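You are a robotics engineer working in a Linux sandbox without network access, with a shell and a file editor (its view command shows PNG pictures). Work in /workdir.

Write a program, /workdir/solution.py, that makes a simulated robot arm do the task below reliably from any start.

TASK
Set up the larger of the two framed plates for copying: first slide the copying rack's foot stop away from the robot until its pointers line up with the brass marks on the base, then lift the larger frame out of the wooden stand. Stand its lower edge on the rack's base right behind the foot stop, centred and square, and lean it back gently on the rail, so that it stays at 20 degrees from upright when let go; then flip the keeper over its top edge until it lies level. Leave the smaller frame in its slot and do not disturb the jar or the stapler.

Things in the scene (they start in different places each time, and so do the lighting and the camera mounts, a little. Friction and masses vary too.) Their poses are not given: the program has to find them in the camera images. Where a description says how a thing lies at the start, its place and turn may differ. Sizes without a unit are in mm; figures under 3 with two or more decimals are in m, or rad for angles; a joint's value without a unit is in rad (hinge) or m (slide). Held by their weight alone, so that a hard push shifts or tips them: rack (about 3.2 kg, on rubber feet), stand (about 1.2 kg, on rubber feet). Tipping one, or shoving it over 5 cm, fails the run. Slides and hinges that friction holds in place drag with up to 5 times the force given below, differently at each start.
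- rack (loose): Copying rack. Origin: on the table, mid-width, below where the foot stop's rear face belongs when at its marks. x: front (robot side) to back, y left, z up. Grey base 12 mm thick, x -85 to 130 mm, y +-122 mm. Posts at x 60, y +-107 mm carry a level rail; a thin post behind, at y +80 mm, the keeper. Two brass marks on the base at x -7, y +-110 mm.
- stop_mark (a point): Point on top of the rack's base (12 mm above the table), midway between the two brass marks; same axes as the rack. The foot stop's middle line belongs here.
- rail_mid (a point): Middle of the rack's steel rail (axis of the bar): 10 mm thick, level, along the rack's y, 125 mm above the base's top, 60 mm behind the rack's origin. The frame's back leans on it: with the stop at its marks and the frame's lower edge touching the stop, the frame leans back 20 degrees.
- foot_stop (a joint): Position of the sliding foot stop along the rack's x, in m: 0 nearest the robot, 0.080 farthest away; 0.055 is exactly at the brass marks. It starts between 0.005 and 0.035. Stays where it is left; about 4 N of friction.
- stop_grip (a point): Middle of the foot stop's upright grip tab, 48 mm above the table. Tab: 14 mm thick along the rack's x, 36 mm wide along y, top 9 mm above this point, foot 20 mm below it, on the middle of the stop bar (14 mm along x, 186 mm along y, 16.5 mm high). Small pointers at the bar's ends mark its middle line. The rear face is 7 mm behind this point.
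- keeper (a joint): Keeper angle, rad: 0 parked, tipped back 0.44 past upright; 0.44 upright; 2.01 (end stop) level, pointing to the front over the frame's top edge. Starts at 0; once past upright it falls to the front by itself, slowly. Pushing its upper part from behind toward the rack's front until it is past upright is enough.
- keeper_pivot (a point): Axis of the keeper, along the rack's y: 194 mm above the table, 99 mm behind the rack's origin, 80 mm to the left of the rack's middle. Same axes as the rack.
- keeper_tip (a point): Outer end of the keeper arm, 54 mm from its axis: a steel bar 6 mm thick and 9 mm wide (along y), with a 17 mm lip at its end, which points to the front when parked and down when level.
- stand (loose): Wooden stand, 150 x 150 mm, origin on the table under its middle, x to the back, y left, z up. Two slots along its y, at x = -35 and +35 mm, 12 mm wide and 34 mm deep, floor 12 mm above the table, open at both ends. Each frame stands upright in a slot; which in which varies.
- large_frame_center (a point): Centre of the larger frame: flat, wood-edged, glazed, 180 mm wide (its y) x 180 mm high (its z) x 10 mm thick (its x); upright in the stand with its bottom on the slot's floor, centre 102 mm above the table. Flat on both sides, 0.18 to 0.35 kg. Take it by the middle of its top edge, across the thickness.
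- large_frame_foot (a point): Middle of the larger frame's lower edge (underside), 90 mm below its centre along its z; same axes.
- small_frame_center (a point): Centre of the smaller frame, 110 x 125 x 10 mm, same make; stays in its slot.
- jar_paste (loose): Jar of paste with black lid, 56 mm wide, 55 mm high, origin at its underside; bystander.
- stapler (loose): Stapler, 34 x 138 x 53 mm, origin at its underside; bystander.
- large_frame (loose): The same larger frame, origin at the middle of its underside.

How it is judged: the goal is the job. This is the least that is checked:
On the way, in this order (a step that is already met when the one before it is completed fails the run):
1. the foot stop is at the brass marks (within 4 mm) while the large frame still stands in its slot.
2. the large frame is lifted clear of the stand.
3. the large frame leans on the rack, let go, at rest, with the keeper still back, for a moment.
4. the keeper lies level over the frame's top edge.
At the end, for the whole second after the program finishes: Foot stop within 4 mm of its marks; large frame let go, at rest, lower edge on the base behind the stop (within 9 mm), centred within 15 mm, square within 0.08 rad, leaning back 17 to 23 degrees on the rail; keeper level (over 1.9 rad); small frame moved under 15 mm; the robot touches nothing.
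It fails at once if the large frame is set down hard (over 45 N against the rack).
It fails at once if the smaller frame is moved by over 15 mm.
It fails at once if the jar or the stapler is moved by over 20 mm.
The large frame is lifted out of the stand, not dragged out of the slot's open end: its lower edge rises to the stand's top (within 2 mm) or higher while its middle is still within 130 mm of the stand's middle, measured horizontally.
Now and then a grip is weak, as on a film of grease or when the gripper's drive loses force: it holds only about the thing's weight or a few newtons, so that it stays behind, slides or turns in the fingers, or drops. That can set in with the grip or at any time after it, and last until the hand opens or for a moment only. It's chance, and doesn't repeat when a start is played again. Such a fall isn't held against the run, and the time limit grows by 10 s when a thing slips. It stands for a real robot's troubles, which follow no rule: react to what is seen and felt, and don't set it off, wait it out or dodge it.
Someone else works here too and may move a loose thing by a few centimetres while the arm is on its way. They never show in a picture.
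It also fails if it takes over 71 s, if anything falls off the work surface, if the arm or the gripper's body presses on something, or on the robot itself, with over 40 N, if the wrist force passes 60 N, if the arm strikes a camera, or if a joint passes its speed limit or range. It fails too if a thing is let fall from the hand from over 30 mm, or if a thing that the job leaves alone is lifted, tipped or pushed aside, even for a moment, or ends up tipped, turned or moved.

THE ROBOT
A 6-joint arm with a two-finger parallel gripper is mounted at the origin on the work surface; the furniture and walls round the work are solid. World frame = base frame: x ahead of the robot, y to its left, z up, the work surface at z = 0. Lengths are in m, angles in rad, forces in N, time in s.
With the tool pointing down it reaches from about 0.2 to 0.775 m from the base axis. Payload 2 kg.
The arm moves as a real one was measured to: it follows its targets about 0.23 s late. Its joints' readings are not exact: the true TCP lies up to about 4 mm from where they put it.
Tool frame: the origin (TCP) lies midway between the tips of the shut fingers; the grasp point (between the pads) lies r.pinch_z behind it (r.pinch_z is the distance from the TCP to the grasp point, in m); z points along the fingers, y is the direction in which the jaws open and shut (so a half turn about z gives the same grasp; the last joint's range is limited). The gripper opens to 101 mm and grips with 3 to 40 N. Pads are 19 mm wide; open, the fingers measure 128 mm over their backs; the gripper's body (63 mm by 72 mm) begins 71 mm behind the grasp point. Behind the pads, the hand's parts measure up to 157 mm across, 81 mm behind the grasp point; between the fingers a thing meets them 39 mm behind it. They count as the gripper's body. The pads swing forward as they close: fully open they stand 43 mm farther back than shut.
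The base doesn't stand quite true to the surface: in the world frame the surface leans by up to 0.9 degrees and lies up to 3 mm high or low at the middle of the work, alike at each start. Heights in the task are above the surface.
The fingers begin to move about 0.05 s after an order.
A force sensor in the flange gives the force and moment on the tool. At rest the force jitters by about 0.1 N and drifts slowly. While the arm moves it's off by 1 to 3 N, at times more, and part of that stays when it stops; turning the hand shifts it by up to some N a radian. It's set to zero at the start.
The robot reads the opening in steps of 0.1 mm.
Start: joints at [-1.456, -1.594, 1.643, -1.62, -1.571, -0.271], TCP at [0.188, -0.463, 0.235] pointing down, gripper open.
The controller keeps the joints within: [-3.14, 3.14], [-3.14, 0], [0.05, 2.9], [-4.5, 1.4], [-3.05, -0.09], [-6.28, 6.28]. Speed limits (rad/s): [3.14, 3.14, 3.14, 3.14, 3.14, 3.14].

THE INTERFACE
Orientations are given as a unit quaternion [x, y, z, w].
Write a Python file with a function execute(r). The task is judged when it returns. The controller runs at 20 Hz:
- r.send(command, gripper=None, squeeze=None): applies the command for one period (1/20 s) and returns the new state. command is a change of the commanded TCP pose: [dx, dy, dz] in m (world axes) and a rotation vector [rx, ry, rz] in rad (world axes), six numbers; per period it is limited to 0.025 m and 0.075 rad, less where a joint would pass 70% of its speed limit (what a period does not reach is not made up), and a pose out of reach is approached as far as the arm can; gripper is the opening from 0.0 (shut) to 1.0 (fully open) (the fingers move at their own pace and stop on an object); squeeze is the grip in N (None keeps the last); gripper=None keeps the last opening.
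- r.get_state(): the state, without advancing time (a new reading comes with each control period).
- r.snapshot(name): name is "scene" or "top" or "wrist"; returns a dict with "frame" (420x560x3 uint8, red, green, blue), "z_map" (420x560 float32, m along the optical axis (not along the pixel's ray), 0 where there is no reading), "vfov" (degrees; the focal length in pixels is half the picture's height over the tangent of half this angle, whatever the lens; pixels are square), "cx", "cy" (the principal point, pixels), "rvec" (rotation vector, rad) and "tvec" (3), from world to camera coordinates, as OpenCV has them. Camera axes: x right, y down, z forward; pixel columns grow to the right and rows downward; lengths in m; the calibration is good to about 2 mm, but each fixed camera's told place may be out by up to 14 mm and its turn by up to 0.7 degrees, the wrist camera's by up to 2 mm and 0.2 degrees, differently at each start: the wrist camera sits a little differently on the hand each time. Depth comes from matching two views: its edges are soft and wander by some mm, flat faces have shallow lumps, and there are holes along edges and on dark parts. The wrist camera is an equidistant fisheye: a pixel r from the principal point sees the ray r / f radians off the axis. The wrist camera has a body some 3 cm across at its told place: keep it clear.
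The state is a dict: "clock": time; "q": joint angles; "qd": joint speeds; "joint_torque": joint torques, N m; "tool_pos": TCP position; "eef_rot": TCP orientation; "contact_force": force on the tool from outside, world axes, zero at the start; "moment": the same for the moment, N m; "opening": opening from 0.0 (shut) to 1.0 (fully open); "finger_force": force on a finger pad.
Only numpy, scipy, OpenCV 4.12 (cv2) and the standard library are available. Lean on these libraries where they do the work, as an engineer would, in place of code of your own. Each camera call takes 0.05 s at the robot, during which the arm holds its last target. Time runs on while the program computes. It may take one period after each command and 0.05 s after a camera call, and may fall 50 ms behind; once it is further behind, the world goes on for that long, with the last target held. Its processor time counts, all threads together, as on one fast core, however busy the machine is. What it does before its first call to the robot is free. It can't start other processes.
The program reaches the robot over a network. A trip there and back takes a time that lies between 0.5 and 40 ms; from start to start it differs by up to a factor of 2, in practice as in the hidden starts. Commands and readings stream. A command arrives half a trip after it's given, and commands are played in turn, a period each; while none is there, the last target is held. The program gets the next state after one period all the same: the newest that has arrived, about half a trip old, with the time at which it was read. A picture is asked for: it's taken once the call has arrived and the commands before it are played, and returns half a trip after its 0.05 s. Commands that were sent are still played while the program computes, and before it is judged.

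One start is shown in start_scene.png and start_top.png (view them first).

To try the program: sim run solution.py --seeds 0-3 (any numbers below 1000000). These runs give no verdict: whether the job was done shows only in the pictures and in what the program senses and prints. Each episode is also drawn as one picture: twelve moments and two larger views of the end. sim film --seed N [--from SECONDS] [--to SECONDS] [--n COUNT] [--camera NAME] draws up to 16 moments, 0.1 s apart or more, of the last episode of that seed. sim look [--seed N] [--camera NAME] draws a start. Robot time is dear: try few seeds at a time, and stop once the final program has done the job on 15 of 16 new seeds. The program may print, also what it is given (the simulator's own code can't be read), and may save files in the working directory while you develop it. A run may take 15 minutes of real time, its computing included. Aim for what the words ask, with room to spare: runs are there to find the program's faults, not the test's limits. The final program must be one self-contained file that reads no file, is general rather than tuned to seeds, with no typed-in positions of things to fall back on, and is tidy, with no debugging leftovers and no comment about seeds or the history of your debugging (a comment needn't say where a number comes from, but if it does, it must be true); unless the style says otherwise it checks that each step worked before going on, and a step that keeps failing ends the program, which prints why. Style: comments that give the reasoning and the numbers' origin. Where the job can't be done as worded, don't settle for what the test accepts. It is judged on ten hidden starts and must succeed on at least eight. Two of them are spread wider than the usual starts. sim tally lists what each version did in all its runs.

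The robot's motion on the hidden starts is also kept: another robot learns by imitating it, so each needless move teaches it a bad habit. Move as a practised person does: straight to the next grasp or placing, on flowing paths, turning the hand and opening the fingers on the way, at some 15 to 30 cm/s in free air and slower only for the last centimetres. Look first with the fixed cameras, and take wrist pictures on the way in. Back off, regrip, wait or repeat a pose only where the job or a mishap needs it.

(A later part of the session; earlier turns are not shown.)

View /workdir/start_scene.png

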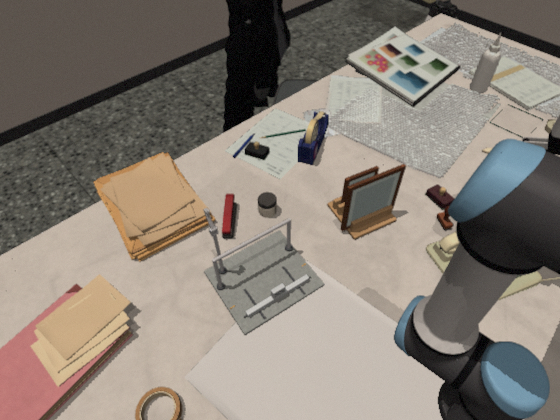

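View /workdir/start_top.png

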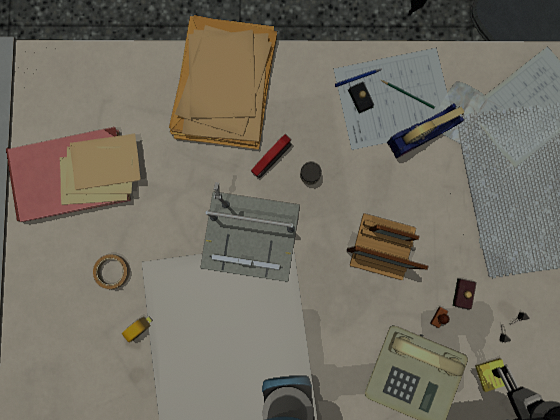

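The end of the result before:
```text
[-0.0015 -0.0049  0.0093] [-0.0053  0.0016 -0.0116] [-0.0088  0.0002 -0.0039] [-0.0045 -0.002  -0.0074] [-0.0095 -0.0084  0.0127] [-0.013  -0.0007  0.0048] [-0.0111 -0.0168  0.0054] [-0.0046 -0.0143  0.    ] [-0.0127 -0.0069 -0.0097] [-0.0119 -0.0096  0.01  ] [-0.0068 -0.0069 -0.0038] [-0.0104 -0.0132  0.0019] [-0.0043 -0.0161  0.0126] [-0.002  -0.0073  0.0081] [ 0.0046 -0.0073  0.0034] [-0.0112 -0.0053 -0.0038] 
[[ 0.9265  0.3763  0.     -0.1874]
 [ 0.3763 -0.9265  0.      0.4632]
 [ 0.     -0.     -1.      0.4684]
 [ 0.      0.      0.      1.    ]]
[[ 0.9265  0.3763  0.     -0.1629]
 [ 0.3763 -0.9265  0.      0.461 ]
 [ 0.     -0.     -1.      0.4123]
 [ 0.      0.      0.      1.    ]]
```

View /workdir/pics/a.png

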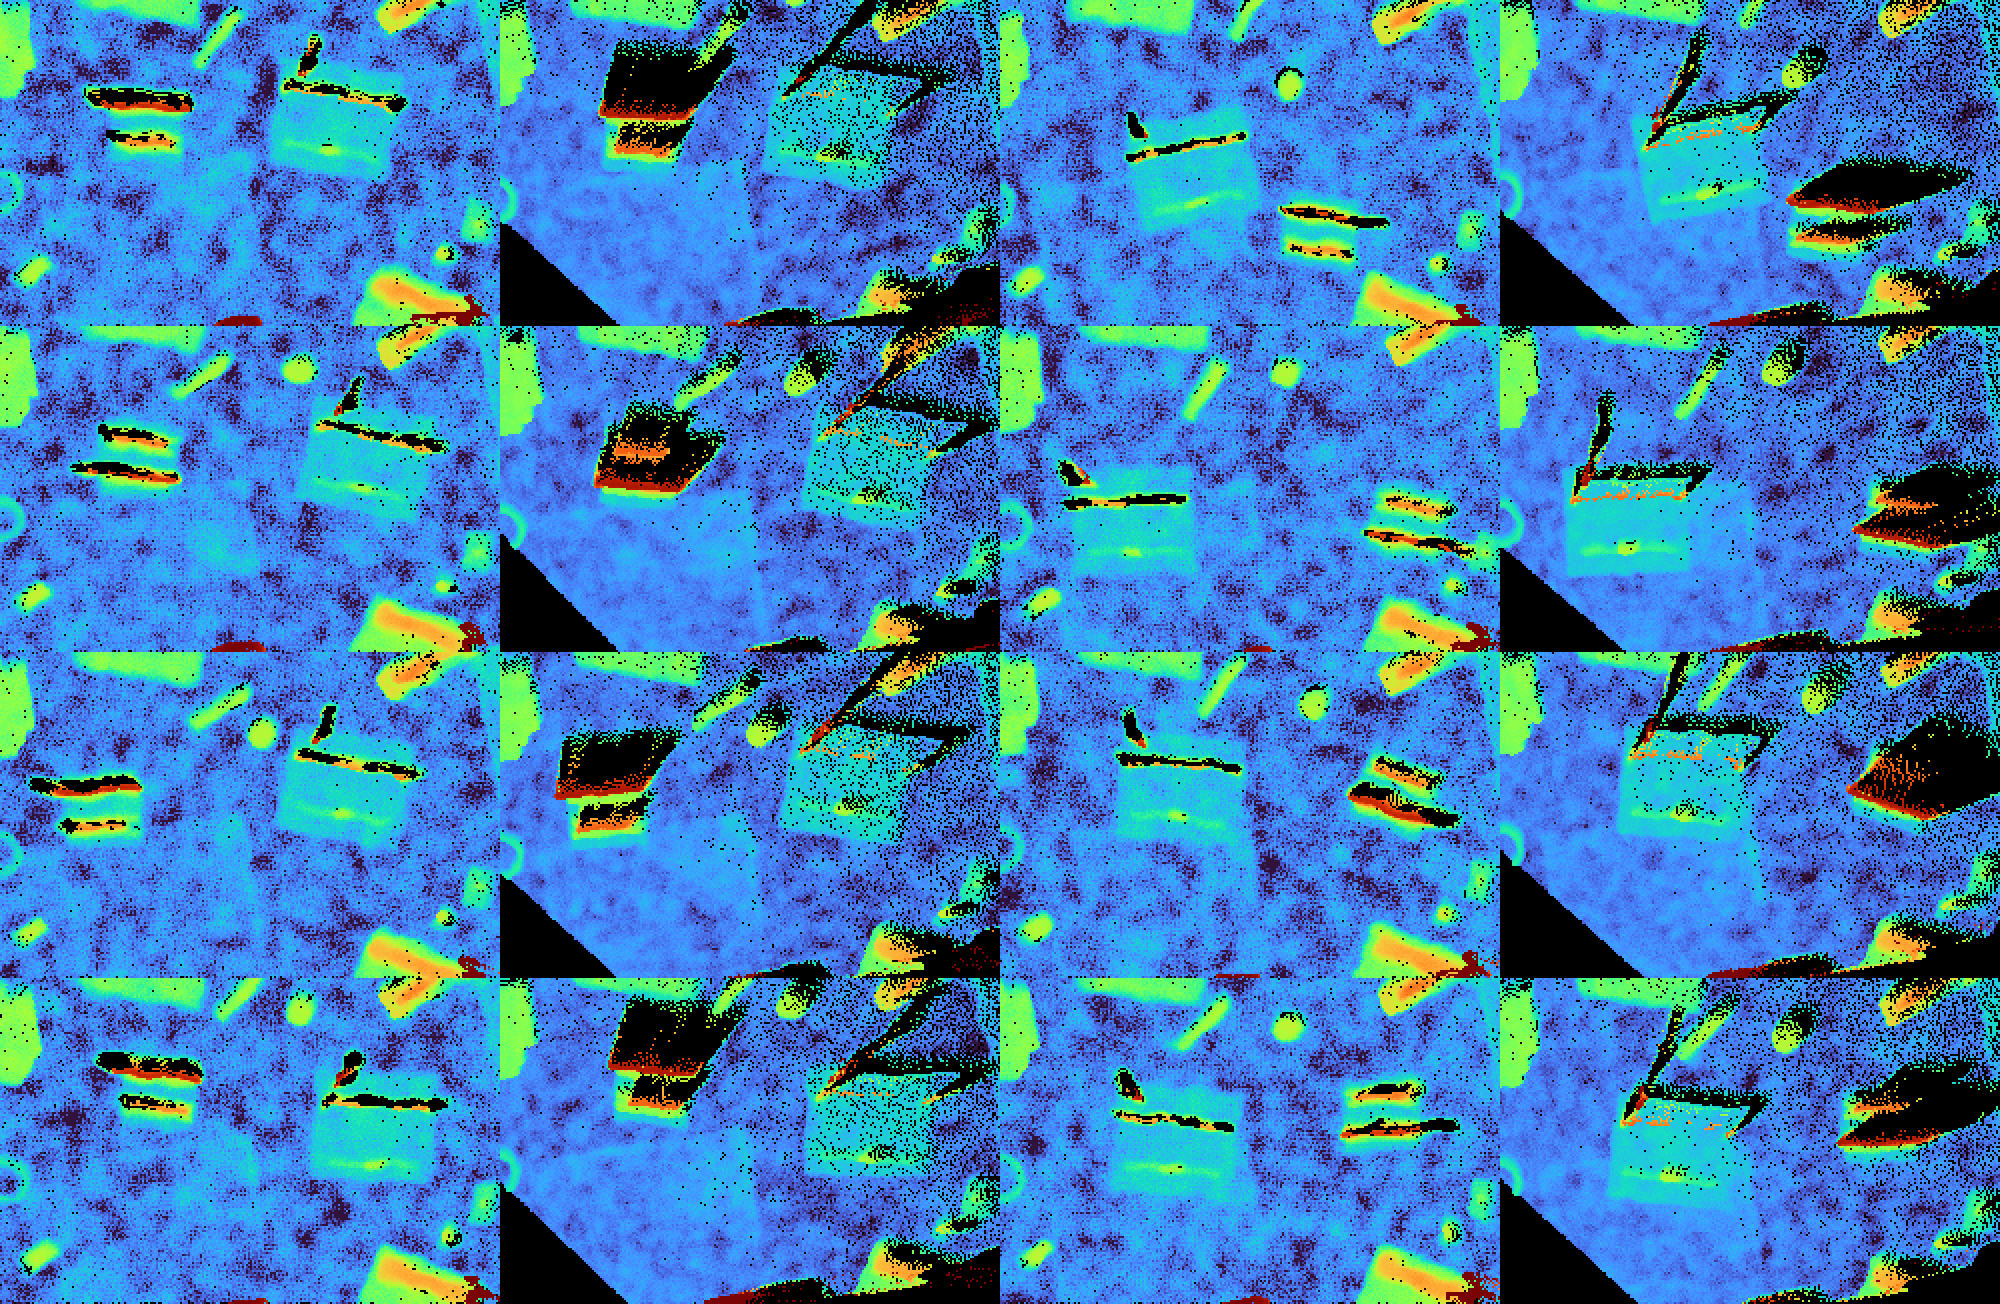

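```bash
cd /workdir; cat > base.py <<'E'
import numpy as np, cv2
from collections import deque
from scipy.spatial.transform import Rotation as Rot
DT=.05
def cloud(s):
    f=210/np.tan(np.radians(s['vfov']/2)); v,u=np.mgrid[:420,:560]; z=s['z_map']
    P=np.dstack([(u-s['cx'])/f*z,(v-s['cy'])/f*z,z]); R=cv2.Rodrigues(s['rvec'])[0]
    W=((P-s['tvec'])@R)[z>0]
    W=W[(W[:,0]>.2)&(W[:,0]<.85)&(abs(W[:,1])<.5)]
    c=np.array([0,0,np.median(W[:,2])]);A=np.c_[W[:,:2]-[.5,0],np.ones(len(W))]
    for t in (.02,.01,.006,.005,.004):
        m=abs(W[::9,2]-A[::9]@c)<t; c=np.linalg.lstsq(A[::9][m],W[::9][m,2],rcond=None)[0]
    W[:,2]-=A@c
    return W
def rack(W):
    g=.005;i=((W[:,0]-.2)/g).astype(int);j=((W[:,1]+.5)/g).astype(int)
    S=np.zeros((131,201),np.float32);N=S.copy()
    np.add.at(S,(i,j),np.exp(-((W[:,2]-.012)/.006)**2));np.add.at(N,(i,j),1)
    S=S/np.maximum(N,1)
    X,Y=np.mgrid[-40:41,-40:41]*g;best=(-1,)
    for a in np.arange(-.7,.71,.035):
        x=X*np.cos(a)+Y*np.sin(a);y=-X*np.sin(a)+Y*np.cos(a)
        d=np.maximum(abs(x-.0225)-.1075,abs(y)-.122)
        K=(d<0)/(d<0).sum()-((d>0)&(d<.025))/((d>0)&(d<.025)).sum()
        sc=cv2.filter2D(S,-1,K.astype(np.float32),borderType=cv2.BORDER_CONSTANT)
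        k=np.unravel_index(sc.argmax(),sc.shape)
        if sc[k]>best[0]:best=(sc[k],.2+(k[0]+.5)*g,-.5+(k[1]+.5)*g,a)
    return best
def frame(W):
    P=W[(W[:,2]>.15)&(W[:,2]<.2)&(W[:,0]>.3)];g=.005
    S=np.zeros((131,201),np.float32);S[((P[:,0]-.2)/g).astype(int),((P[:,1]+.5)/g).astype(int)]=1
    X,Y=np.mgrid[-25:26,-25:26]*g;best=(-1,)
    for a in np.arange(-.7,.71,.035):
        x=X*np.cos(a)+Y*np.sin(a);y=-X*np.sin(a)+Y*np.cos(a)
        K=np.exp(-(x/.005)**2)*(abs(y)<.09);K/=K.sum()
        sc=cv2.filter2D(S,-1,K.astype(np.float32),borderType=cv2.BORDER_CONSTANT)
        k=np.unravel_index(sc.argmax(),sc.shape)
        if sc[k]>best[0]:best=(sc[k],.2+(k[0]+.5)*g,-.5+(k[1]+.5)*g,a)
    return best
DOWN=Rot.from_matrix([[0,-1,0],[-1,0,0],[0,0,-1]])
def pose(o,p,tilt=0):
    R=Rot.from_euler('z',o[2])
    return np.r_[R.apply(p)+[o[0],o[1],0],(R*Rot.from_euler('y',tilt)).as_rotvec()]
class Arm:
    def __init__(s,r):
        s.r=r;s.st=r.get_state();s.cmd=np.r_[s.st['tool_pos'],(Rot.from_quat(s.st['eef_rot'])*DOWN.inv()).as_rotvec()]
        s.car=s.cmd.copy();s.h=deque([s.cmd.copy()]*6,6);s.g=1.;s.sq=20;s.log=[];s.pics=[]
    def step(s):
        s.h.append(s.car.copy());n=np.mean(s.h,0)
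        s.st=s.r.send(np.r_[n[:3]-s.cmd[:3],(Rot.from_rotvec(n[3:])*Rot.from_rotvec(s.cmd[3:]).inv()).as_rotvec()],s.g,s.sq);s.cmd=n
        s.log.append((n,s.st))
    def go(s,p,v):
        d=p-s.car;n=int(np.ceil(max(np.linalg.norm(d[:3])/v,np.linalg.norm(d[3:])/.8)/DT))
        for i in range(n):s.car=s.car+d/n;s.step()
    def wait(s,t):
        for i in range(round(t/DT)):s.step()
    def snap(s,tag,cam='wrist'):
        p=s.r.snapshot(cam);p['tag']=tag;p['before']=s.st;p['after']=s.r.get_state();s.pics.append(p)
E
cat > t.py <<'E'
from base import *
import pickle,time
for i in range(8):
    d=pickle.load(open(f'data/cap{i}.pkl','rb'));t=time.time()
    T,S=cloud(d['top']),cloud(d['scene'])
    print(np.round(rack(T),3),np.round(rack(S),3),np.round(frame(S),3),np.round(frame(T),3),time.time()-t)
E
python3 t.py
cat > ex1.py <<'E'
import sys;sys.path.insert(0,'/workdir')
from base import *
import pickle,os
def execute(r):
    t,s=r.snapshot('top'),r.snapshot('scene')
    k=rack(cloud(t))[1:];f=frame(cloud(s))[1:];print(k,f)
    a=Arm(r);a.g=.4
    a.go(pose(k,[-.06,-.12,.25]),.25);a.snap('mv0')
    a.go(pose(k,[-.05,-.04,.22]),.25);a.snap('mv1')
    a.go(pose(k,[-.045,0,.18]),.2);a.snap('mv2')
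    a.wait(.8);a.snap('r180')
    a.go(pose(k,[-.045,0,.10],-.15),.1);a.wait(.8);a.snap('r100');a.snap('s','scene')
    a.g=.14;a.wait(.6);a.snap('g14');a.g=0;a.wait(.5);a.snap('g0');a.snap('s','scene');a.g=.4
    a.go(pose(k,[-.045,0,.27]),.2)
    a.go(pose(f,[0,0,.27]),.25);a.snap('mvf');a.wait(.8);a.snap('f270')
    a.go(pose(f,[0,0,.22]),.1);a.wait(.8);a.snap('f220')
    n=len([f for f in os.listdir('/workdir/data') if f.startswith('ex')])
    pickle.dump((k,f,a.log,a.pics),open('/workdir/data/ex%d.pkl'%n,'wb'))
E
```

```text
[ 0.427  0.588 -0.167 -0.14 ] [ 0.557  0.572 -0.157 -0.14 ] [ 0.919  0.622  0.218 -0.07 ] [ 0.778  0.638  0.208 -0.07 ] 0.45627713203430176
[0.41  0.492 0.108 0.21 ] [0.514 0.508 0.093 0.175] [ 0.901  0.438 -0.162 -0.105] [ 0.182  0.432 -0.107 -0.245] 0.41857075691223145
[ 0.423  0.562 -0.227 -0.21 ] [ 0.585  0.542 -0.232 -0.175] [ 0.94   0.532  0.223 -0.105] [ 0.511  0.548  0.208 -0.14 ] 0.4089391231536865
[0.408 0.438 0.233 0.   ] [0.515 0.442 0.248 0.07 ] [ 0.855  0.428 -0.288 -0.21 ] [ 0.309  0.422 -0.318 -0.175] 0.3946256637573242
[ 0.453  0.558 -0.188 -0.175] [ 0.561  0.568 -0.192 -0.175] [0.943 0.572 0.302 0.105] [0.674 0.572 0.308 0.105] 0.3524019718170166
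[ 0.367  0.552  0.142 -0.105] [ 0.545  0.562  0.138 -0.07 ] [ 0.911  0.548 -0.277 -0.315] [ 0.823  0.532 -0.282 -0.315] 0.34743618965148926
[ 0.443  0.532 -0.248 -0.035] [ 0.529  0.538 -0.238 -0.07 ] [ 0.915  0.668  0.198 -0.105] [ 0.835  0.658  0.188 -0.07 ] 0.35423707962036133
[ 0.362  0.498  0.147 -0.105] [ 0.538  0.473  0.157 -0.105] [ 0.847  0.522 -0.262  0.035] [ 0.409  0.542 -0.272  0.07 ] 0.4071054458618164
```

```bash
cd /workdir; sim run ex1.py --seeds 0; sim run ex1.py --seeds 5; cat > v3.py <<'E'
import pickle,cv2,numpy as np,sys
k,f,log,pics=pickle.load(open(sys.argv[1],'rb'))
tags=sys.argv[2].split(',')
o=[]
for s in pics:
    if s['tag'] in tags:
        z=s['z_map'];im=cv2.applyColorMap(np.clip((z-.1)/.4*255,0,255).astype(np.uint8),cv2.COLORMAP_TURBO);im[z==0]=0
        o.append(np.vstack([s['frame'][...,::-1],im]))
cv2.imwrite(sys.argv[3],cv2.resize(np.hstack(o),None,fx=1.2,fy=1.2))
E
python3 v3.py data/ex0.pkl mv1,r180,r100 pics/a.png;python3 v3.py data/ex1.pkl g0,f270,f220 pics/b.png; ls pics
```

View /workdir/pics/a.png

View /workdir/pics/b.png

```text
seed 0: ran (12.4 s, 0.08 s of it while the program computed)
  peaks (forces smoothed over 0.04 s; joint_speed as a share of its limit): {'wrist_N': 1.01, 'joint_speed': 0.3}
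  printed:
    (np.float64(0.5625), np.float64(-0.22749999999999998), np.float64(-0.20999999999999952)) (np.float64(0.5325), np.float64(0.22750000000000004), np.float64(-0.0699999999999994))
seed 0 drawn, picture: /workdir/pics/film_9_0.png
1 run
seed 5: ran (13.36 s, 0.09 s of it while the program computed)
  peaks (forces smoothed over 0.04 s; joint_speed as a share of its limit): {'wrist_N': 0.98, 'joint_speed': 0.27}
  printed:
    (np.float64(0.5525), np.float64(0.14249999999999996), np.float64(-0.10499999999999943)) (np.float64(0.5475000000000001), np.float64(-0.27749999999999997), np.float64(-0.34999999999999964))
seed 5 drawn, picture: /workdir/pics/film_10_5.png
1 run
a.png
b.png
c.png
film_10_5.png
film_9_0.png
look_1.png
```

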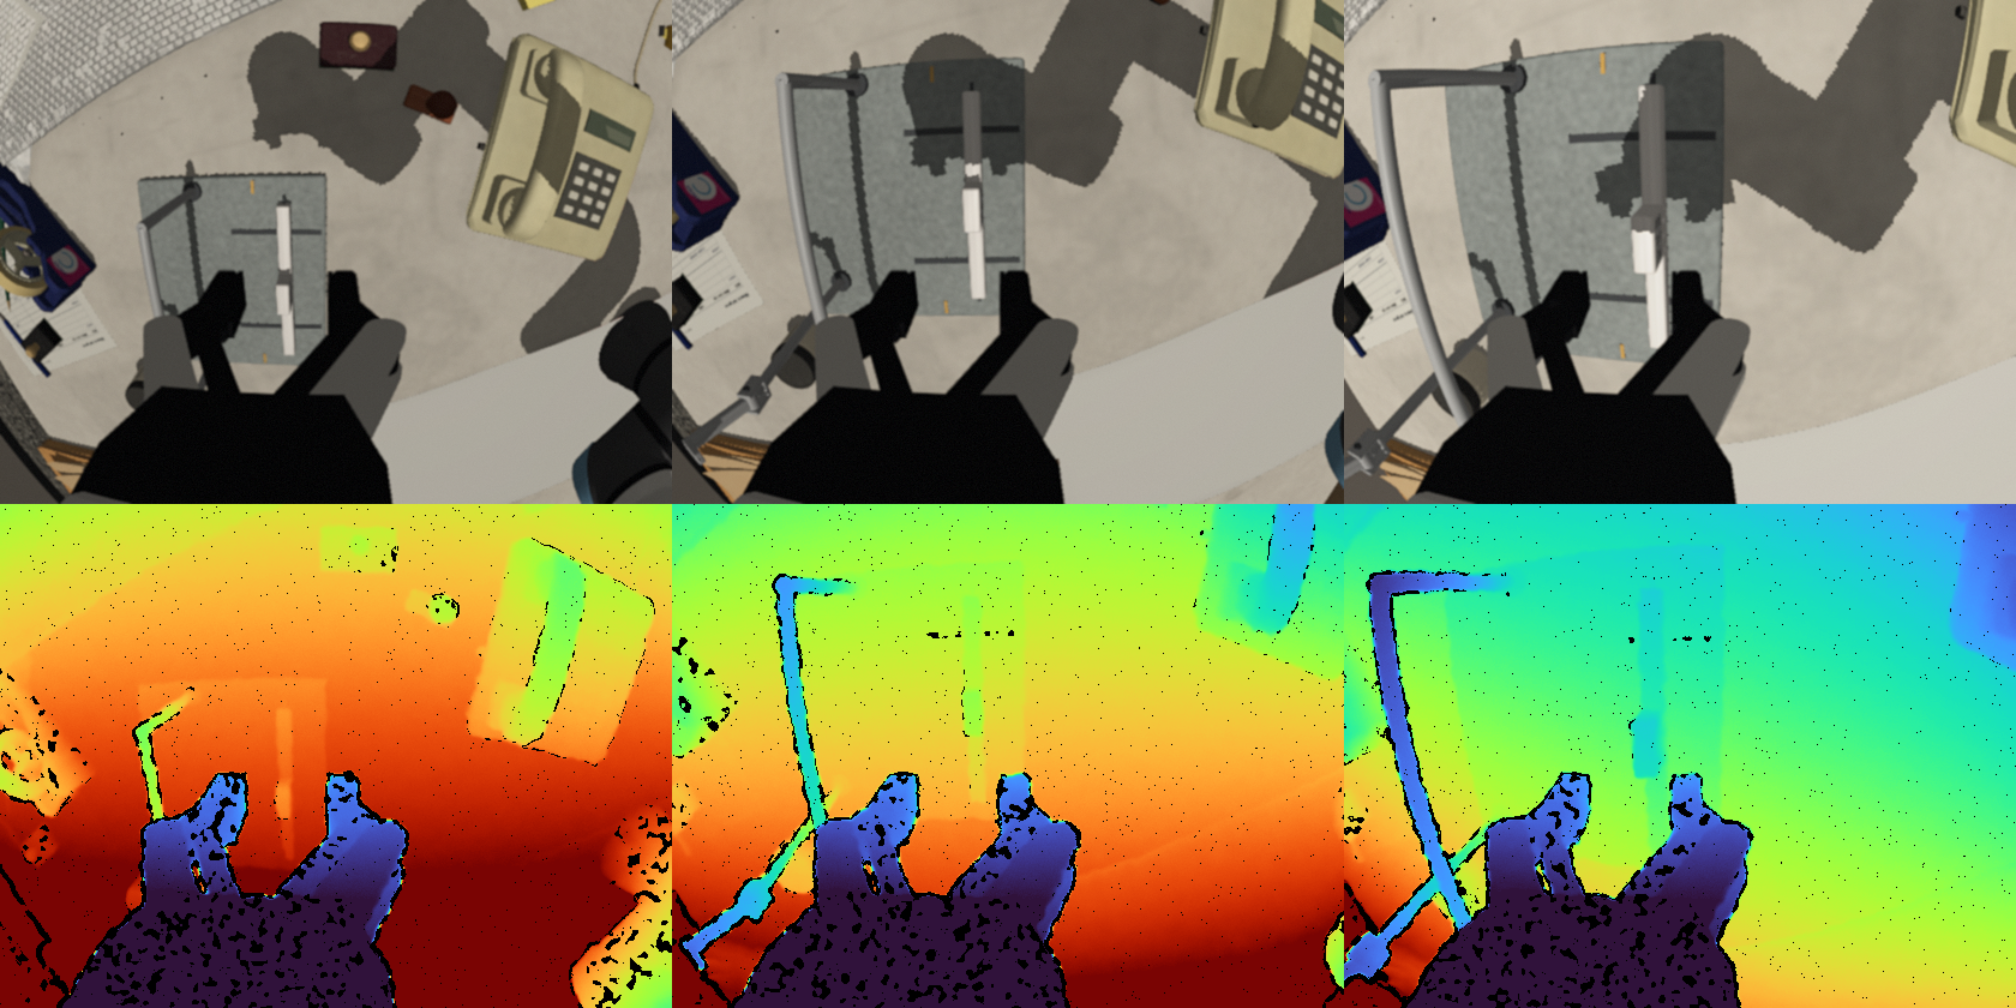

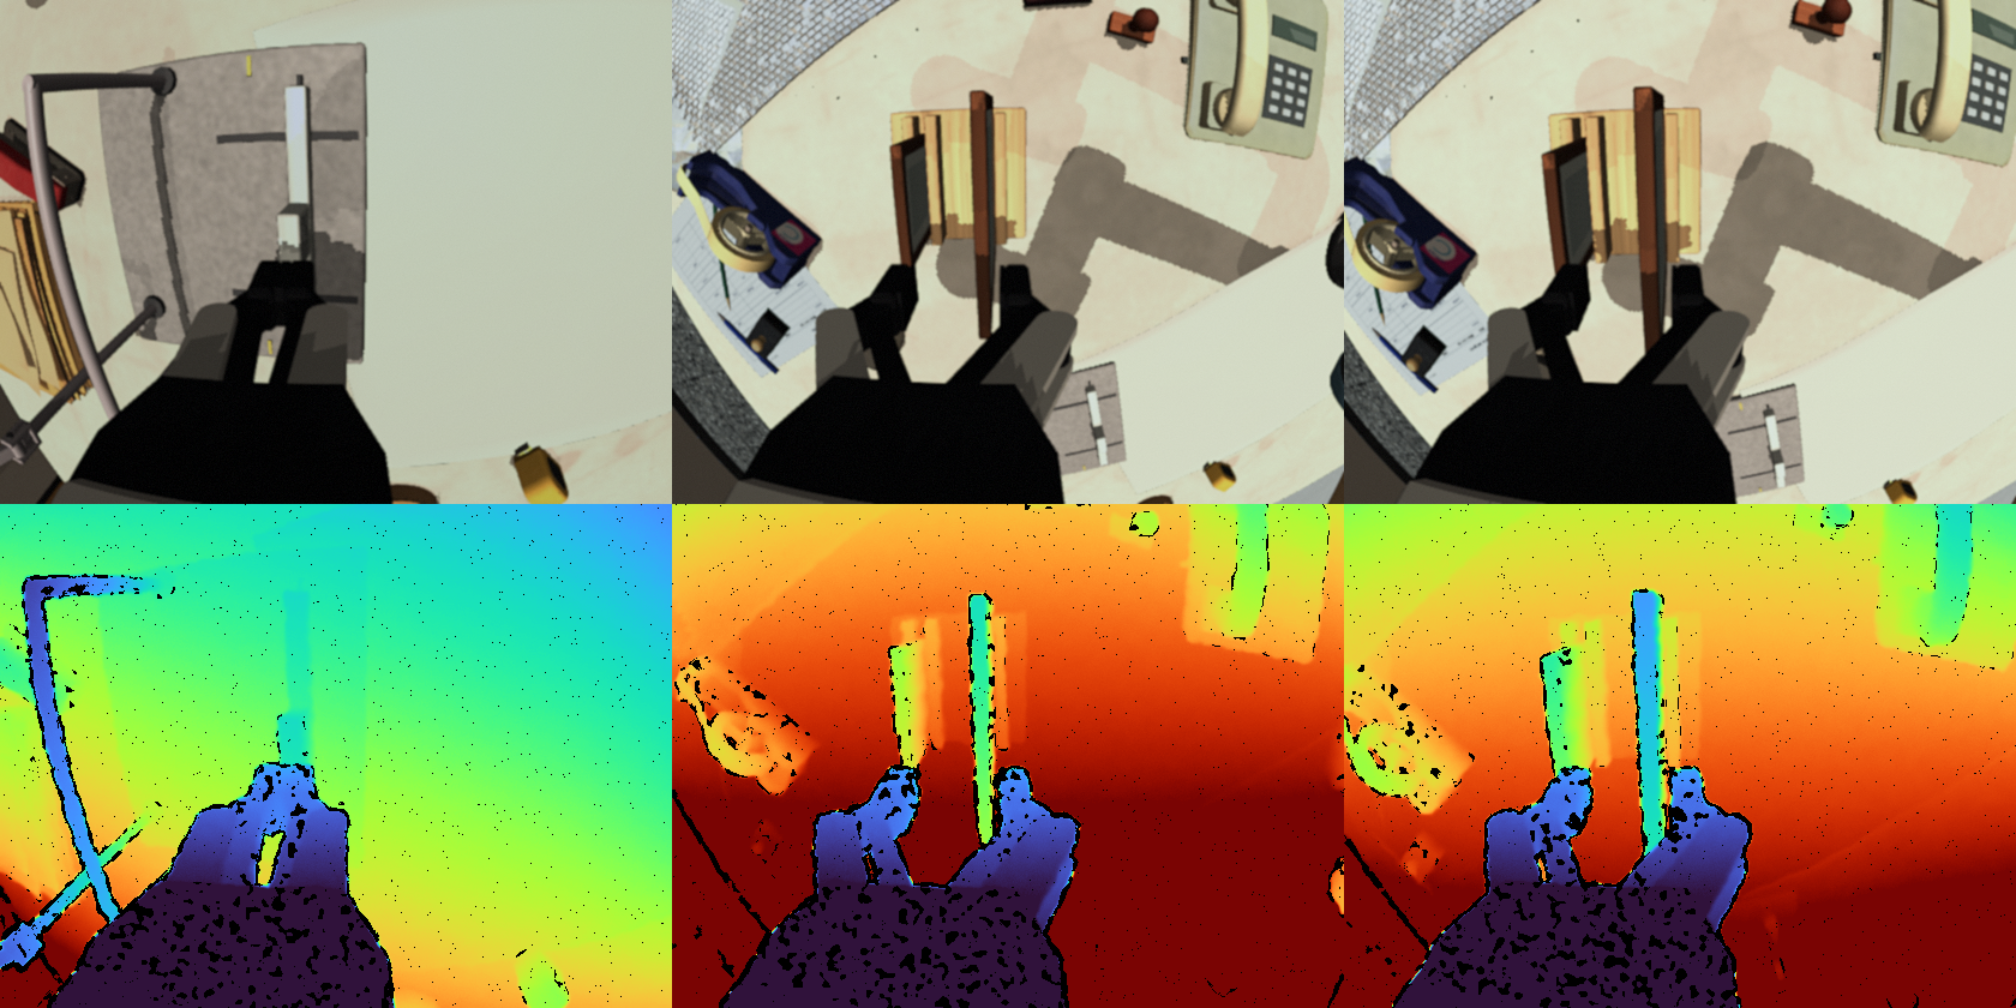

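```bash
cd /workdir; cat > t.py <<'E'
from base import *
import pickle
np.set_printoptions(precision=4,suppress=True,linewidth=170)
def wc(s):
    f=210/np.tan(np.radians(s['vfov']/2)); v,u=np.mgrid[:420,:560]; z=s['z_map']
    a,b=(u-s['cx'])/f,(v-s['cy'])/f;r=np.hypot(a,b);k=np.tan(r)/r
    ray=np.dstack([a*k,b*k,np.ones_like(a)]);R=cv2.Rodrigues(s['rvec'])[0]
    return (ray*z[...,None]-s['tvec'])@R, ray@R, -R.T@s['tvec']
out=[]
for n in (0,1):
  k,f,log,pics=pickle.load(open(f'data/ex{n}.pkl','rb'))
  row=[]
  for s in pics:
    if s['tag']=='s':continue
    W,ray,o=wc(s);ok=s['z_map']>0
    P=W[ok&(abs(W[...,2])<.02)];A=np.c_[P[:,:2]-k[:2],np.ones(len(P))];c=np.array([0,0,np.median(P[:,2])])
    for t in (.008,.004,.003,.002,.002):
        m=abs(P[:,2]-A@c)<t;c=np.linalg.lstsq(A[m],P[m,2],rcond=None)[0]
    L=Rot.from_euler('z',-k[2]).apply((W-[k[0],k[1],0]).reshape(-1,3)).reshape(W.shape)
    H=W[...,2]-(W[...,:2]-k[:2])@c[:2]-c[2]
    b=ok&(abs(L[...,0]-.02)<.09)&(abs(L[...,1])<.11)&(abs(H-.012)<.004)
    cb=np.linalg.lstsq(np.c_[W[b][:,:2]-k[:2],np.ones(b.sum())],W[b][:,2],rcond=None)[0]
    im=s['frame'].astype(float);y=(im[...,0]+im[...,1]-2*im[...,2])/(im.sum(2)+30)
    ms=[]
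    for sg in(-1,1):
        m=ok&(abs(L[...,0]+.007)<.025)&(abs(L[...,1]-sg*.11)<.025)&(abs(H-.012)<.004)
        if m.any():
            w=np.clip(y-np.median(y[m])-.12,0,1)*m
            if w.sum()>0: ms.append((L*w[...,None]).sum((0,1))/w.sum()*1000)
    T=Rot.from_quat(s['after']['eef_rot']);Tb=Rot.from_quat(s['before']['eef_rot'])
    print(s['tag'],c,cb,np.round(ms,1).ravel(),'cam',T.inv().apply(o-s['after']['tool_pos'])*1000,round(s['after']['clock']-s['before']['clock'],3))
    if s['tag'] in('r180','r100','f220'):
        im=cv2.applyColorMap(np.clip((H+.005)/.04*255 if s['tag']!='f220' else (H-.17)/.03*255,0,255).astype(np.uint8),cv2.COLORMAP_TURBO);im[~ok]=0;row.append(im)
    if s['tag'] in('g0','g14','r100'):
        Q=T.inv().apply(W[ok&(s['z_map']<.21)]-s['after']['tool_pos']);Q=Q[abs(Q[:,0])<.045]
        print('  open',s['after']['opening'],[(int(z*1000),np.round(np.percentile(Q[abs(Q[:,2]-z)<.003,1],[1,99])*1000).tolist()) for z in np.arange(-.1,0,.012) if (abs(Q[:,2]-z)<.003).any()],np.percentile(Q[:,2],99.5))
  out.append(np.hstack(row))
cv2.imwrite('pics/a.png',np.vstack(out))
for c,s in log[:75:2]:print(round(s['clock'],3),c[:3],s['tool_pos'],s['contact_force'].round(1),round(s['opening'],3))
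E
python3 t.py
```

View /workdir/pics/a.png

View /workdir/pics/film_10_5.png

```text
mv0 [ 0.0006 -0.0108  0.0085] [-0.0007 -0.0114  0.0207] [  -7.4 -117.2   22.3] cam [  88.9545   31.6285 -172.7565] 0.05
mv1 [ 0.0008 -0.0102  0.0083] [ 0.0009 -0.0127  0.0203] [  -6.5 -115.9   21.7   -9.6  101.7   19.2] cam [  92.3619   26.6089 -175.9389] 0.05
mv2 [ 0.0011 -0.0097  0.008 ] [ 0.0003 -0.0108  0.02  ] [  -6.5 -115.    21.9   -9.8  102.8   19.6] cam [  90.8947   23.9538 -178.4863] 0.058
r180 [ 0.0014 -0.009   0.0077] [ 0.0009 -0.0109  0.0198] [  -6.5 -114.1   21.5   -9.7  103.7   19. ] cam [  82.681    22.7715 -173.4014] 0.05
r100 [ 0.0018 -0.0093  0.0069] [ 0.0005 -0.0112  0.0191] [  -7.3 -114.4   20.6  -10.5  103.8   18. ] cam [  82.6308   22.7443 -173.3987] 0.05
  open 0.39958333333333335 [(-100, [-32.0, 32.0]), (-88, [-35.0, 37.0]), (-76, [-40.0, 42.0]), (-64, [-48.0, 47.0]), (-52, [-51.0, 49.0]), (-40, [-40.0, 40.0]), (-28, [-114.0, 36.0]), (-16, [-126.0, 37.0]), (-4, [-137.0, 59.0])] -0.004920482121984864
g14 [ 0.0018 -0.0094  0.0069] [ 0.0007 -0.011   0.0191] [  -7.4 -114.5   20.8  -10.4  103.9   17.6] cam [  82.6311   22.7668 -173.3486] 0.05
  open 0.13999007936507937 [(-100, [-29.0, 28.0]), (-88, [-29.0, 30.0]), (-76, [-33.0, 32.0]), (-64, [-35.0, 33.0]), (-52, [-36.0, 35.0]), (-40, [-34.0, 36.0]), (-28, [-114.0, 22.0]), (-16, [-125.0, 31.0]), (-4, [-137.0, 21.0])] -0.0012721089571076096
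g0 [ 0.0018 -0.0094  0.0069] [ 0.0003 -0.0112  0.0192] [  -7.4 -114.4   20.7  -10.4   99.5   18.9] cam [  82.6244   22.7648 -173.3544] 0.05
  open -0.0 [(-100, [-25.0, 30.0]), (-88, [-27.0, 27.0]), (-76, [-29.0, 26.0]), (-64, [-30.0, 27.0]), (-52, [-29.0, 28.0]), (-40, [-31.0, 28.0]), (-28, [-114.0, 14.0]), (-16, [-125.0, 16.0]), (-4, [-137.0, 21.0])] -0.0018181130911930088
mvf [-0.0003 -0.0118  0.0097] [0. 0. 0.] [] cam [  94.8715   22.3333 -173.3354] 0.05
f270 [ 0.0003 -0.0128  0.0105] [0. 0. 0.] [] cam [  82.7292   22.759  -173.3471] 0.058
f220 [ 0.0002 -0.0124  0.0099] [0. 0. 0.] [] cam [  82.6264   22.7673 -173.397 ] 0.05
mv0 [-0.0029 -0.0084 -0.0022] [-0.0018 -0.0074  0.0098] [   3.9 -115.2   11.2] cam [  95.6629   28.5678 -172.9443] 0.058
mv1 [-0.003  -0.0102 -0.0026] [-0.0011 -0.0103  0.0095] [   3.4 -114.7   11.2   -0.   105.8    8.6] cam [  93.5705   25.229  -175.9113] 0.05
mv2 [-0.0036 -0.0116 -0.0025] [-0.0013 -0.0102  0.0095] [   3.1 -114.4   10.5   -0.3  106.7    8.4] cam [  91.0602   23.8727 -178.4494] 0.05
r180 [-0.0036 -0.0128 -0.002 ] [-0.0021 -0.0098  0.0097] [   2.7 -114.2   10.9   -0.7  106.4    9. ] cam [  82.69     22.7684 -173.4085] 0.05
r100 [-0.005  -0.0109 -0.0012] [-0.0024 -0.0097  0.0102] [   2.7 -114.2   11.8   -0.8  106.2    9.9] cam [  82.6247   22.7442 -173.3929] 0.05
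  open 0.39958333333333335 [(-100, [-30.0, 30.0]), (-88, [-35.0, 36.0]), (-76, [-40.0, 41.0]), (-64, [-46.0, 46.0]), (-52, [-49.0, 49.0]), (-40, [-59.0, 52.0]), (-28, [-41.0, 53.0]), (-16, [-127.0, 35.0]), (-4, [-138.0, 54.0])] -0.0005837695907492327
g14 [-0.005  -0.011  -0.0012] [-0.0025 -0.0092  0.0103] [   2.7 -114.2   11.8   -0.7  106.2    9.8] cam [  82.6241   22.7675 -173.3474] 0.058
  open 0.13999007936507937 [(-100, [-30.0, 30.0]), (-88, [-29.0, 30.0]), (-76, [-32.0, 31.0]), (-64, [-34.0, 33.0]), (-52, [-36.0, 34.0]), (-40, [-40.0, 35.0]), (-28, [-31.0, 36.0]), (-16, [-128.0, 21.0]), (-4, [-140.0, 20.0])] 0.002753317911081124
g0 [-0.0051 -0.0109 -0.0012] [-0.0022 -0.0093  0.0103] [   2.8 -114.2   11.5   -0.7  106.3    9.6] cam [  82.6294   22.7662 -173.3468] 0.05
  open -0.0 [(-100, [-30.0, 30.0]), (-88, [-32.0, 35.0]), (-76, [-30.0, 26.0]), (-64, [-33.0, 27.0]), (-52, [-29.0, 27.0]), (-40, [-37.0, 28.0]), (-28, [-26.0, 16.0]), (-16, [-128.0, 14.0]), (-4, [-141.0, 13.0])] -0.0015673033162205217
mvf [-0.002  -0.0103 -0.0037] [-0.0006 -0.0122  0.0082] [] cam [  71.5672   26.9495 -173.332 ] 0.05
f270 [-0.0015 -0.0107 -0.004 ] [-0.0004 -0.0141  0.0077] [ -0.2 108.3   4.4] cam [  82.5333   22.8045 -173.3438] 0.05
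f220 [-0.0015 -0.0103 -0.0036] [-0.0019 -0.0128  0.0078] [   3.4 -113.8    9.2    0.   106.1    6.9] cam [  82.6251   22.7623 -173.394 ] 0.05
0.242 [ 0.1892 -0.4615  0.235 ] [ 0.1882 -0.4632  0.235 ] [0.1 0.  0.1] 1.0
0.342 [ 0.1945 -0.4525  0.2353] [ 0.1885 -0.4626  0.235 ] [-0.3 -0.3  0.1] 0.938
0.442 [ 0.204  -0.4365  0.2358] [ 0.1907 -0.4588  0.235 ] [-0.7 -0.3  0.9] 0.841
0.542 [ 0.2167 -0.415   0.2365] [ 0.1961 -0.45    0.2353] [-0.7 -1.3 -0.4] 0.712
0.642 [ 0.2294 -0.3936  0.2371] [ 0.205  -0.4355  0.2359] [-0.1 -1.1 -0.4] 0.556
0.742 [ 0.2421 -0.3722  0.2378] [ 0.2161 -0.4174  0.2366] [-0.7 -1.  -0.3] 0.404
0.842 [ 0.2548 -0.3508  0.2384] [ 0.2282 -0.3975  0.2373] [ 0.7  0.2 -1.4] 0.4
0.942 [ 0.2675 -0.3294  0.2391] [ 0.2407 -0.3767  0.2379] [-0.2  0.5  0. ] 0.4
1.042 [ 0.2802 -0.3079  0.2397] [ 0.2533 -0.3556  0.2386] [-1.   0.8  1.1] 0.4
1.142 [ 0.2929 -0.2865  0.2404] [ 0.266  -0.3343  0.2392] [-1.1  0.6  2.5] 0.4
1.242 [ 0.3056 -0.2651  0.241 ] [ 0.2787 -0.313   0.2398] [-2.   0.3  0.2] 0.4
1.342 [ 0.3183 -0.2437  0.2417] [ 0.2914 -0.2916  0.2404] [-0.6  0.7 -0.7] 0.4
1.442 [ 0.331  -0.2223  0.2423] [ 0.3041 -0.2703  0.241 ] [ 1.2 -1.1 -0. ] 0.4
1.542 [ 0.3437 -0.2008  0.243 ] [ 0.3168 -0.2489  0.2416] [ 1.4 -0.8 -1. ] 0.4
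1.642 [ 0.3564 -0.1794  0.2436] [ 0.3295 -0.2275  0.2422] [ 1.1  1.1 -1. ] 0.4
1.742 [ 0.3691 -0.158   0.2443] [ 0.3422 -0.2062  0.2429] [-0.1 -0.4  1.3] 0.4
1.842 [ 0.3818 -0.1366  0.2449] [ 0.3549 -0.1848  0.2435] [ 1.2 -0.2 -0.7] 0.4
1.942 [ 0.3945 -0.1151  0.2456] [ 0.3675 -0.1635  0.2442] [ 0.6 -0.1 -0.3] 0.4
2.042 [ 0.4072 -0.0937  0.2462] [ 0.3802 -0.1421  0.2449] [ 1.9 -0.6  1.7] 0.4
2.142 [ 0.4199 -0.0723  0.2469] [ 0.3928 -0.1208  0.2455] [-0.7  0.3  0.2] 0.4
2.242 [ 0.4326 -0.0509  0.2476] [ 0.4055 -0.0994  0.2462] [-0.3  0.2 -0. ] 0.4
2.342 [ 0.4453 -0.0295  0.2482] [ 0.4181 -0.0781  0.2469] [-0.4 -0.1  0.2] 0.4
2.442 [ 0.458  -0.008   0.2489] [ 0.4308 -0.0567  0.2476] [ 0.3 -1.9  0.3] 0.4
2.6 [0.4701 0.0135 0.2487] [ 0.4502 -0.0237  0.2487] [2.5 0.5 1.1] 0.4
2.7 [0.4797 0.0353 0.2456] [ 0.4597 -0.0068  0.2488] [ 1.6 -0.2  0.8] 0.4
2.8 [0.4868 0.0575 0.2393] [0.469  0.0113 0.2478] [ 1.8 -0.4  0.3] 0.4
2.9 [0.492  0.0799 0.2307] [0.4777 0.0313 0.2446] [ 2.3 -0.9  0.1] 0.4
3.05 [0.4967 0.1    0.221 ] [0.4873 0.061  0.2364] [ 1.4 -0.7 -1. ] 0.4
3.15 [0.5007 0.117  0.2096] [0.492  0.0783 0.23  ] [ 0.6 -2.   0.6] 0.4
3.25 [0.5039 0.1309 0.1967] [0.4964 0.0956 0.2213] [0.8 0.1 2.4] 0.4
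3.4 [0.5062 0.1407 0.1867] [0.5014 0.1176 0.2064] [ 0.6 -0.4 -0.2] 0.4
3.5 [0.5075 0.1461 0.1811] [0.5038 0.1283 0.1976] [ 0.5 -0.8 -0.7] 0.4
3.6 [0.5077 0.1472 0.18  ] [0.5056 0.1368 0.1899] [ 0.3  0.8 -0.4] 0.4
3.7 [0.5077 0.1472 0.18  ] [0.5067 0.1423 0.1847] [ 1.6  0.6 -0.1] 0.4
3.8 [0.5077 0.1472 0.18  ] [0.5072 0.145  0.1821] [ 1.3 -0.7 -0.1] 0.4
3.9 [0.5077 0.1472 0.18  ] [0.5075 0.1463 0.1809] [ 0.9 -0.1 -0.4] 0.4
4.0 [0.5077 0.1472 0.18  ] [0.5076 0.1468 0.1804] [ 1.3 -0.2  0.1] 0.4
4.1 [0.5077 0.1472 0.18  ] [0.5077 0.147  0.1802] [ 1.  -0.4  0.6] 0.4
```

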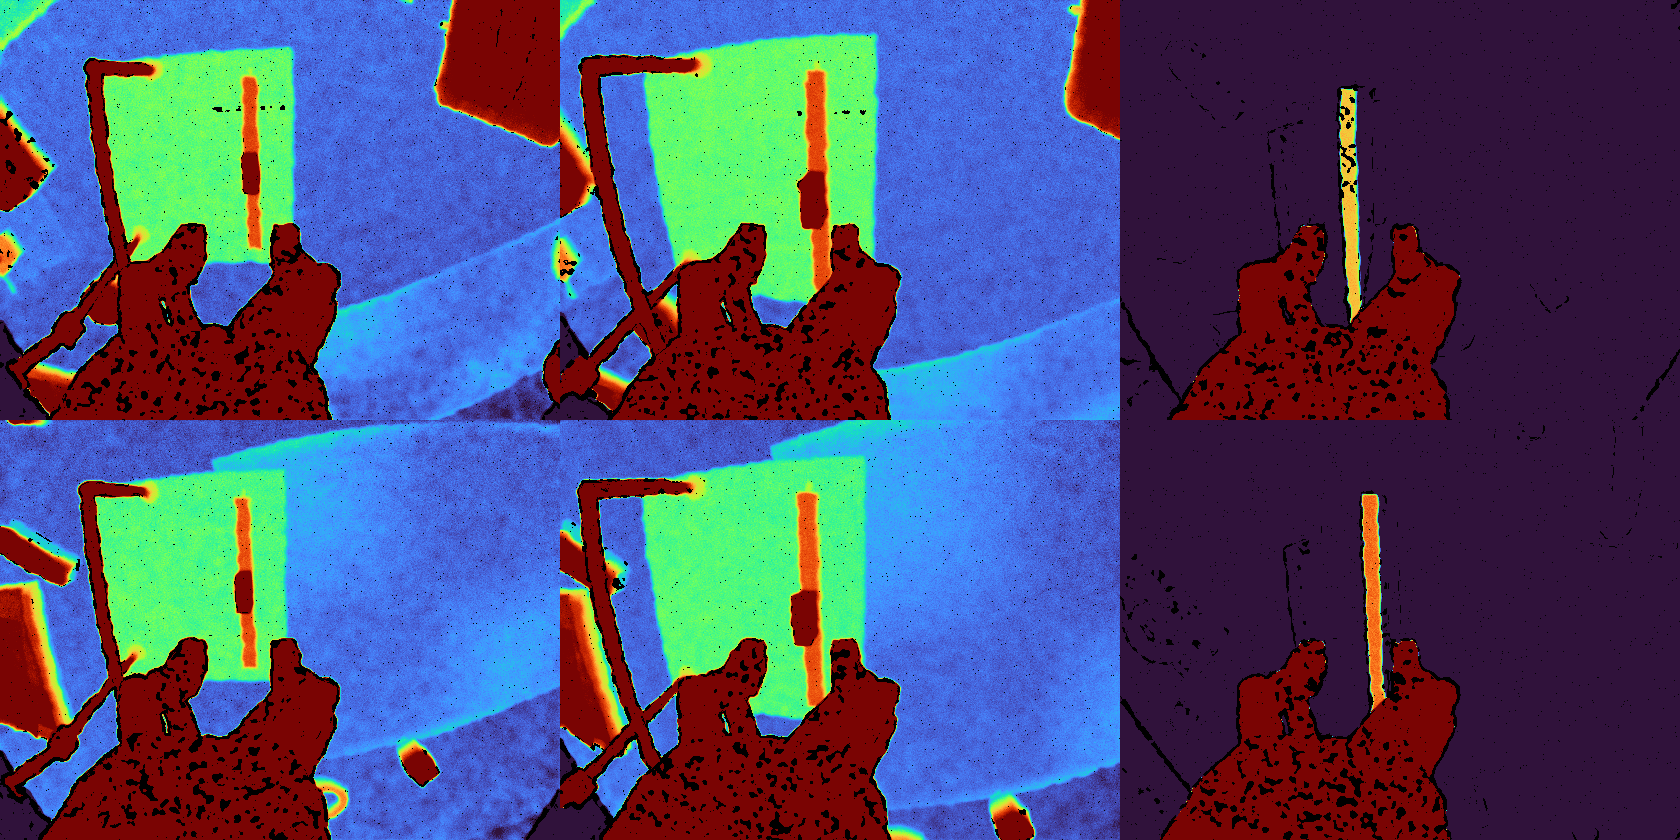

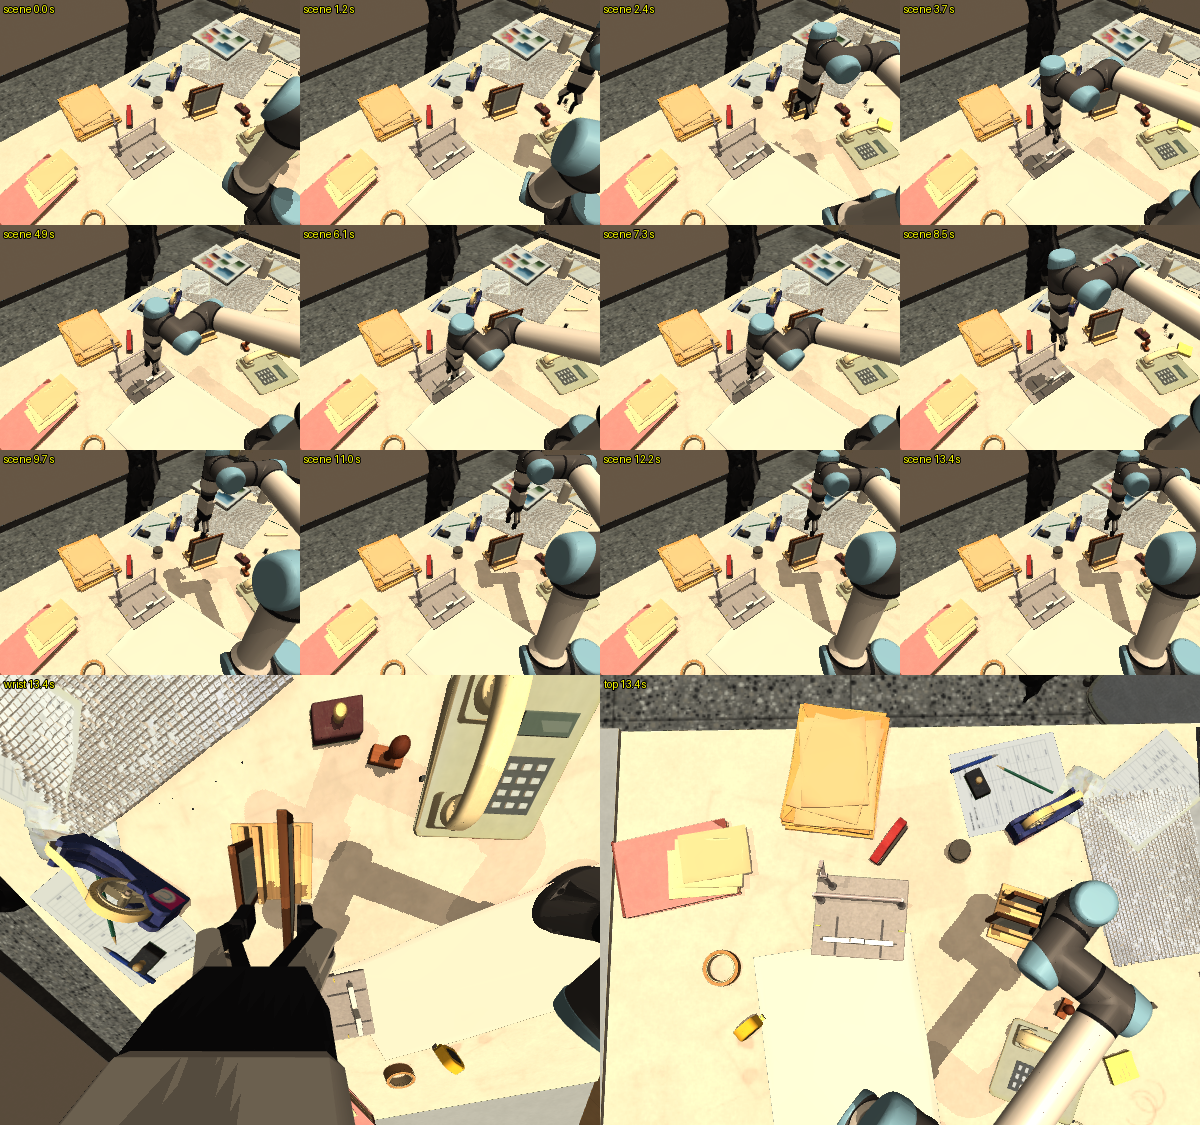

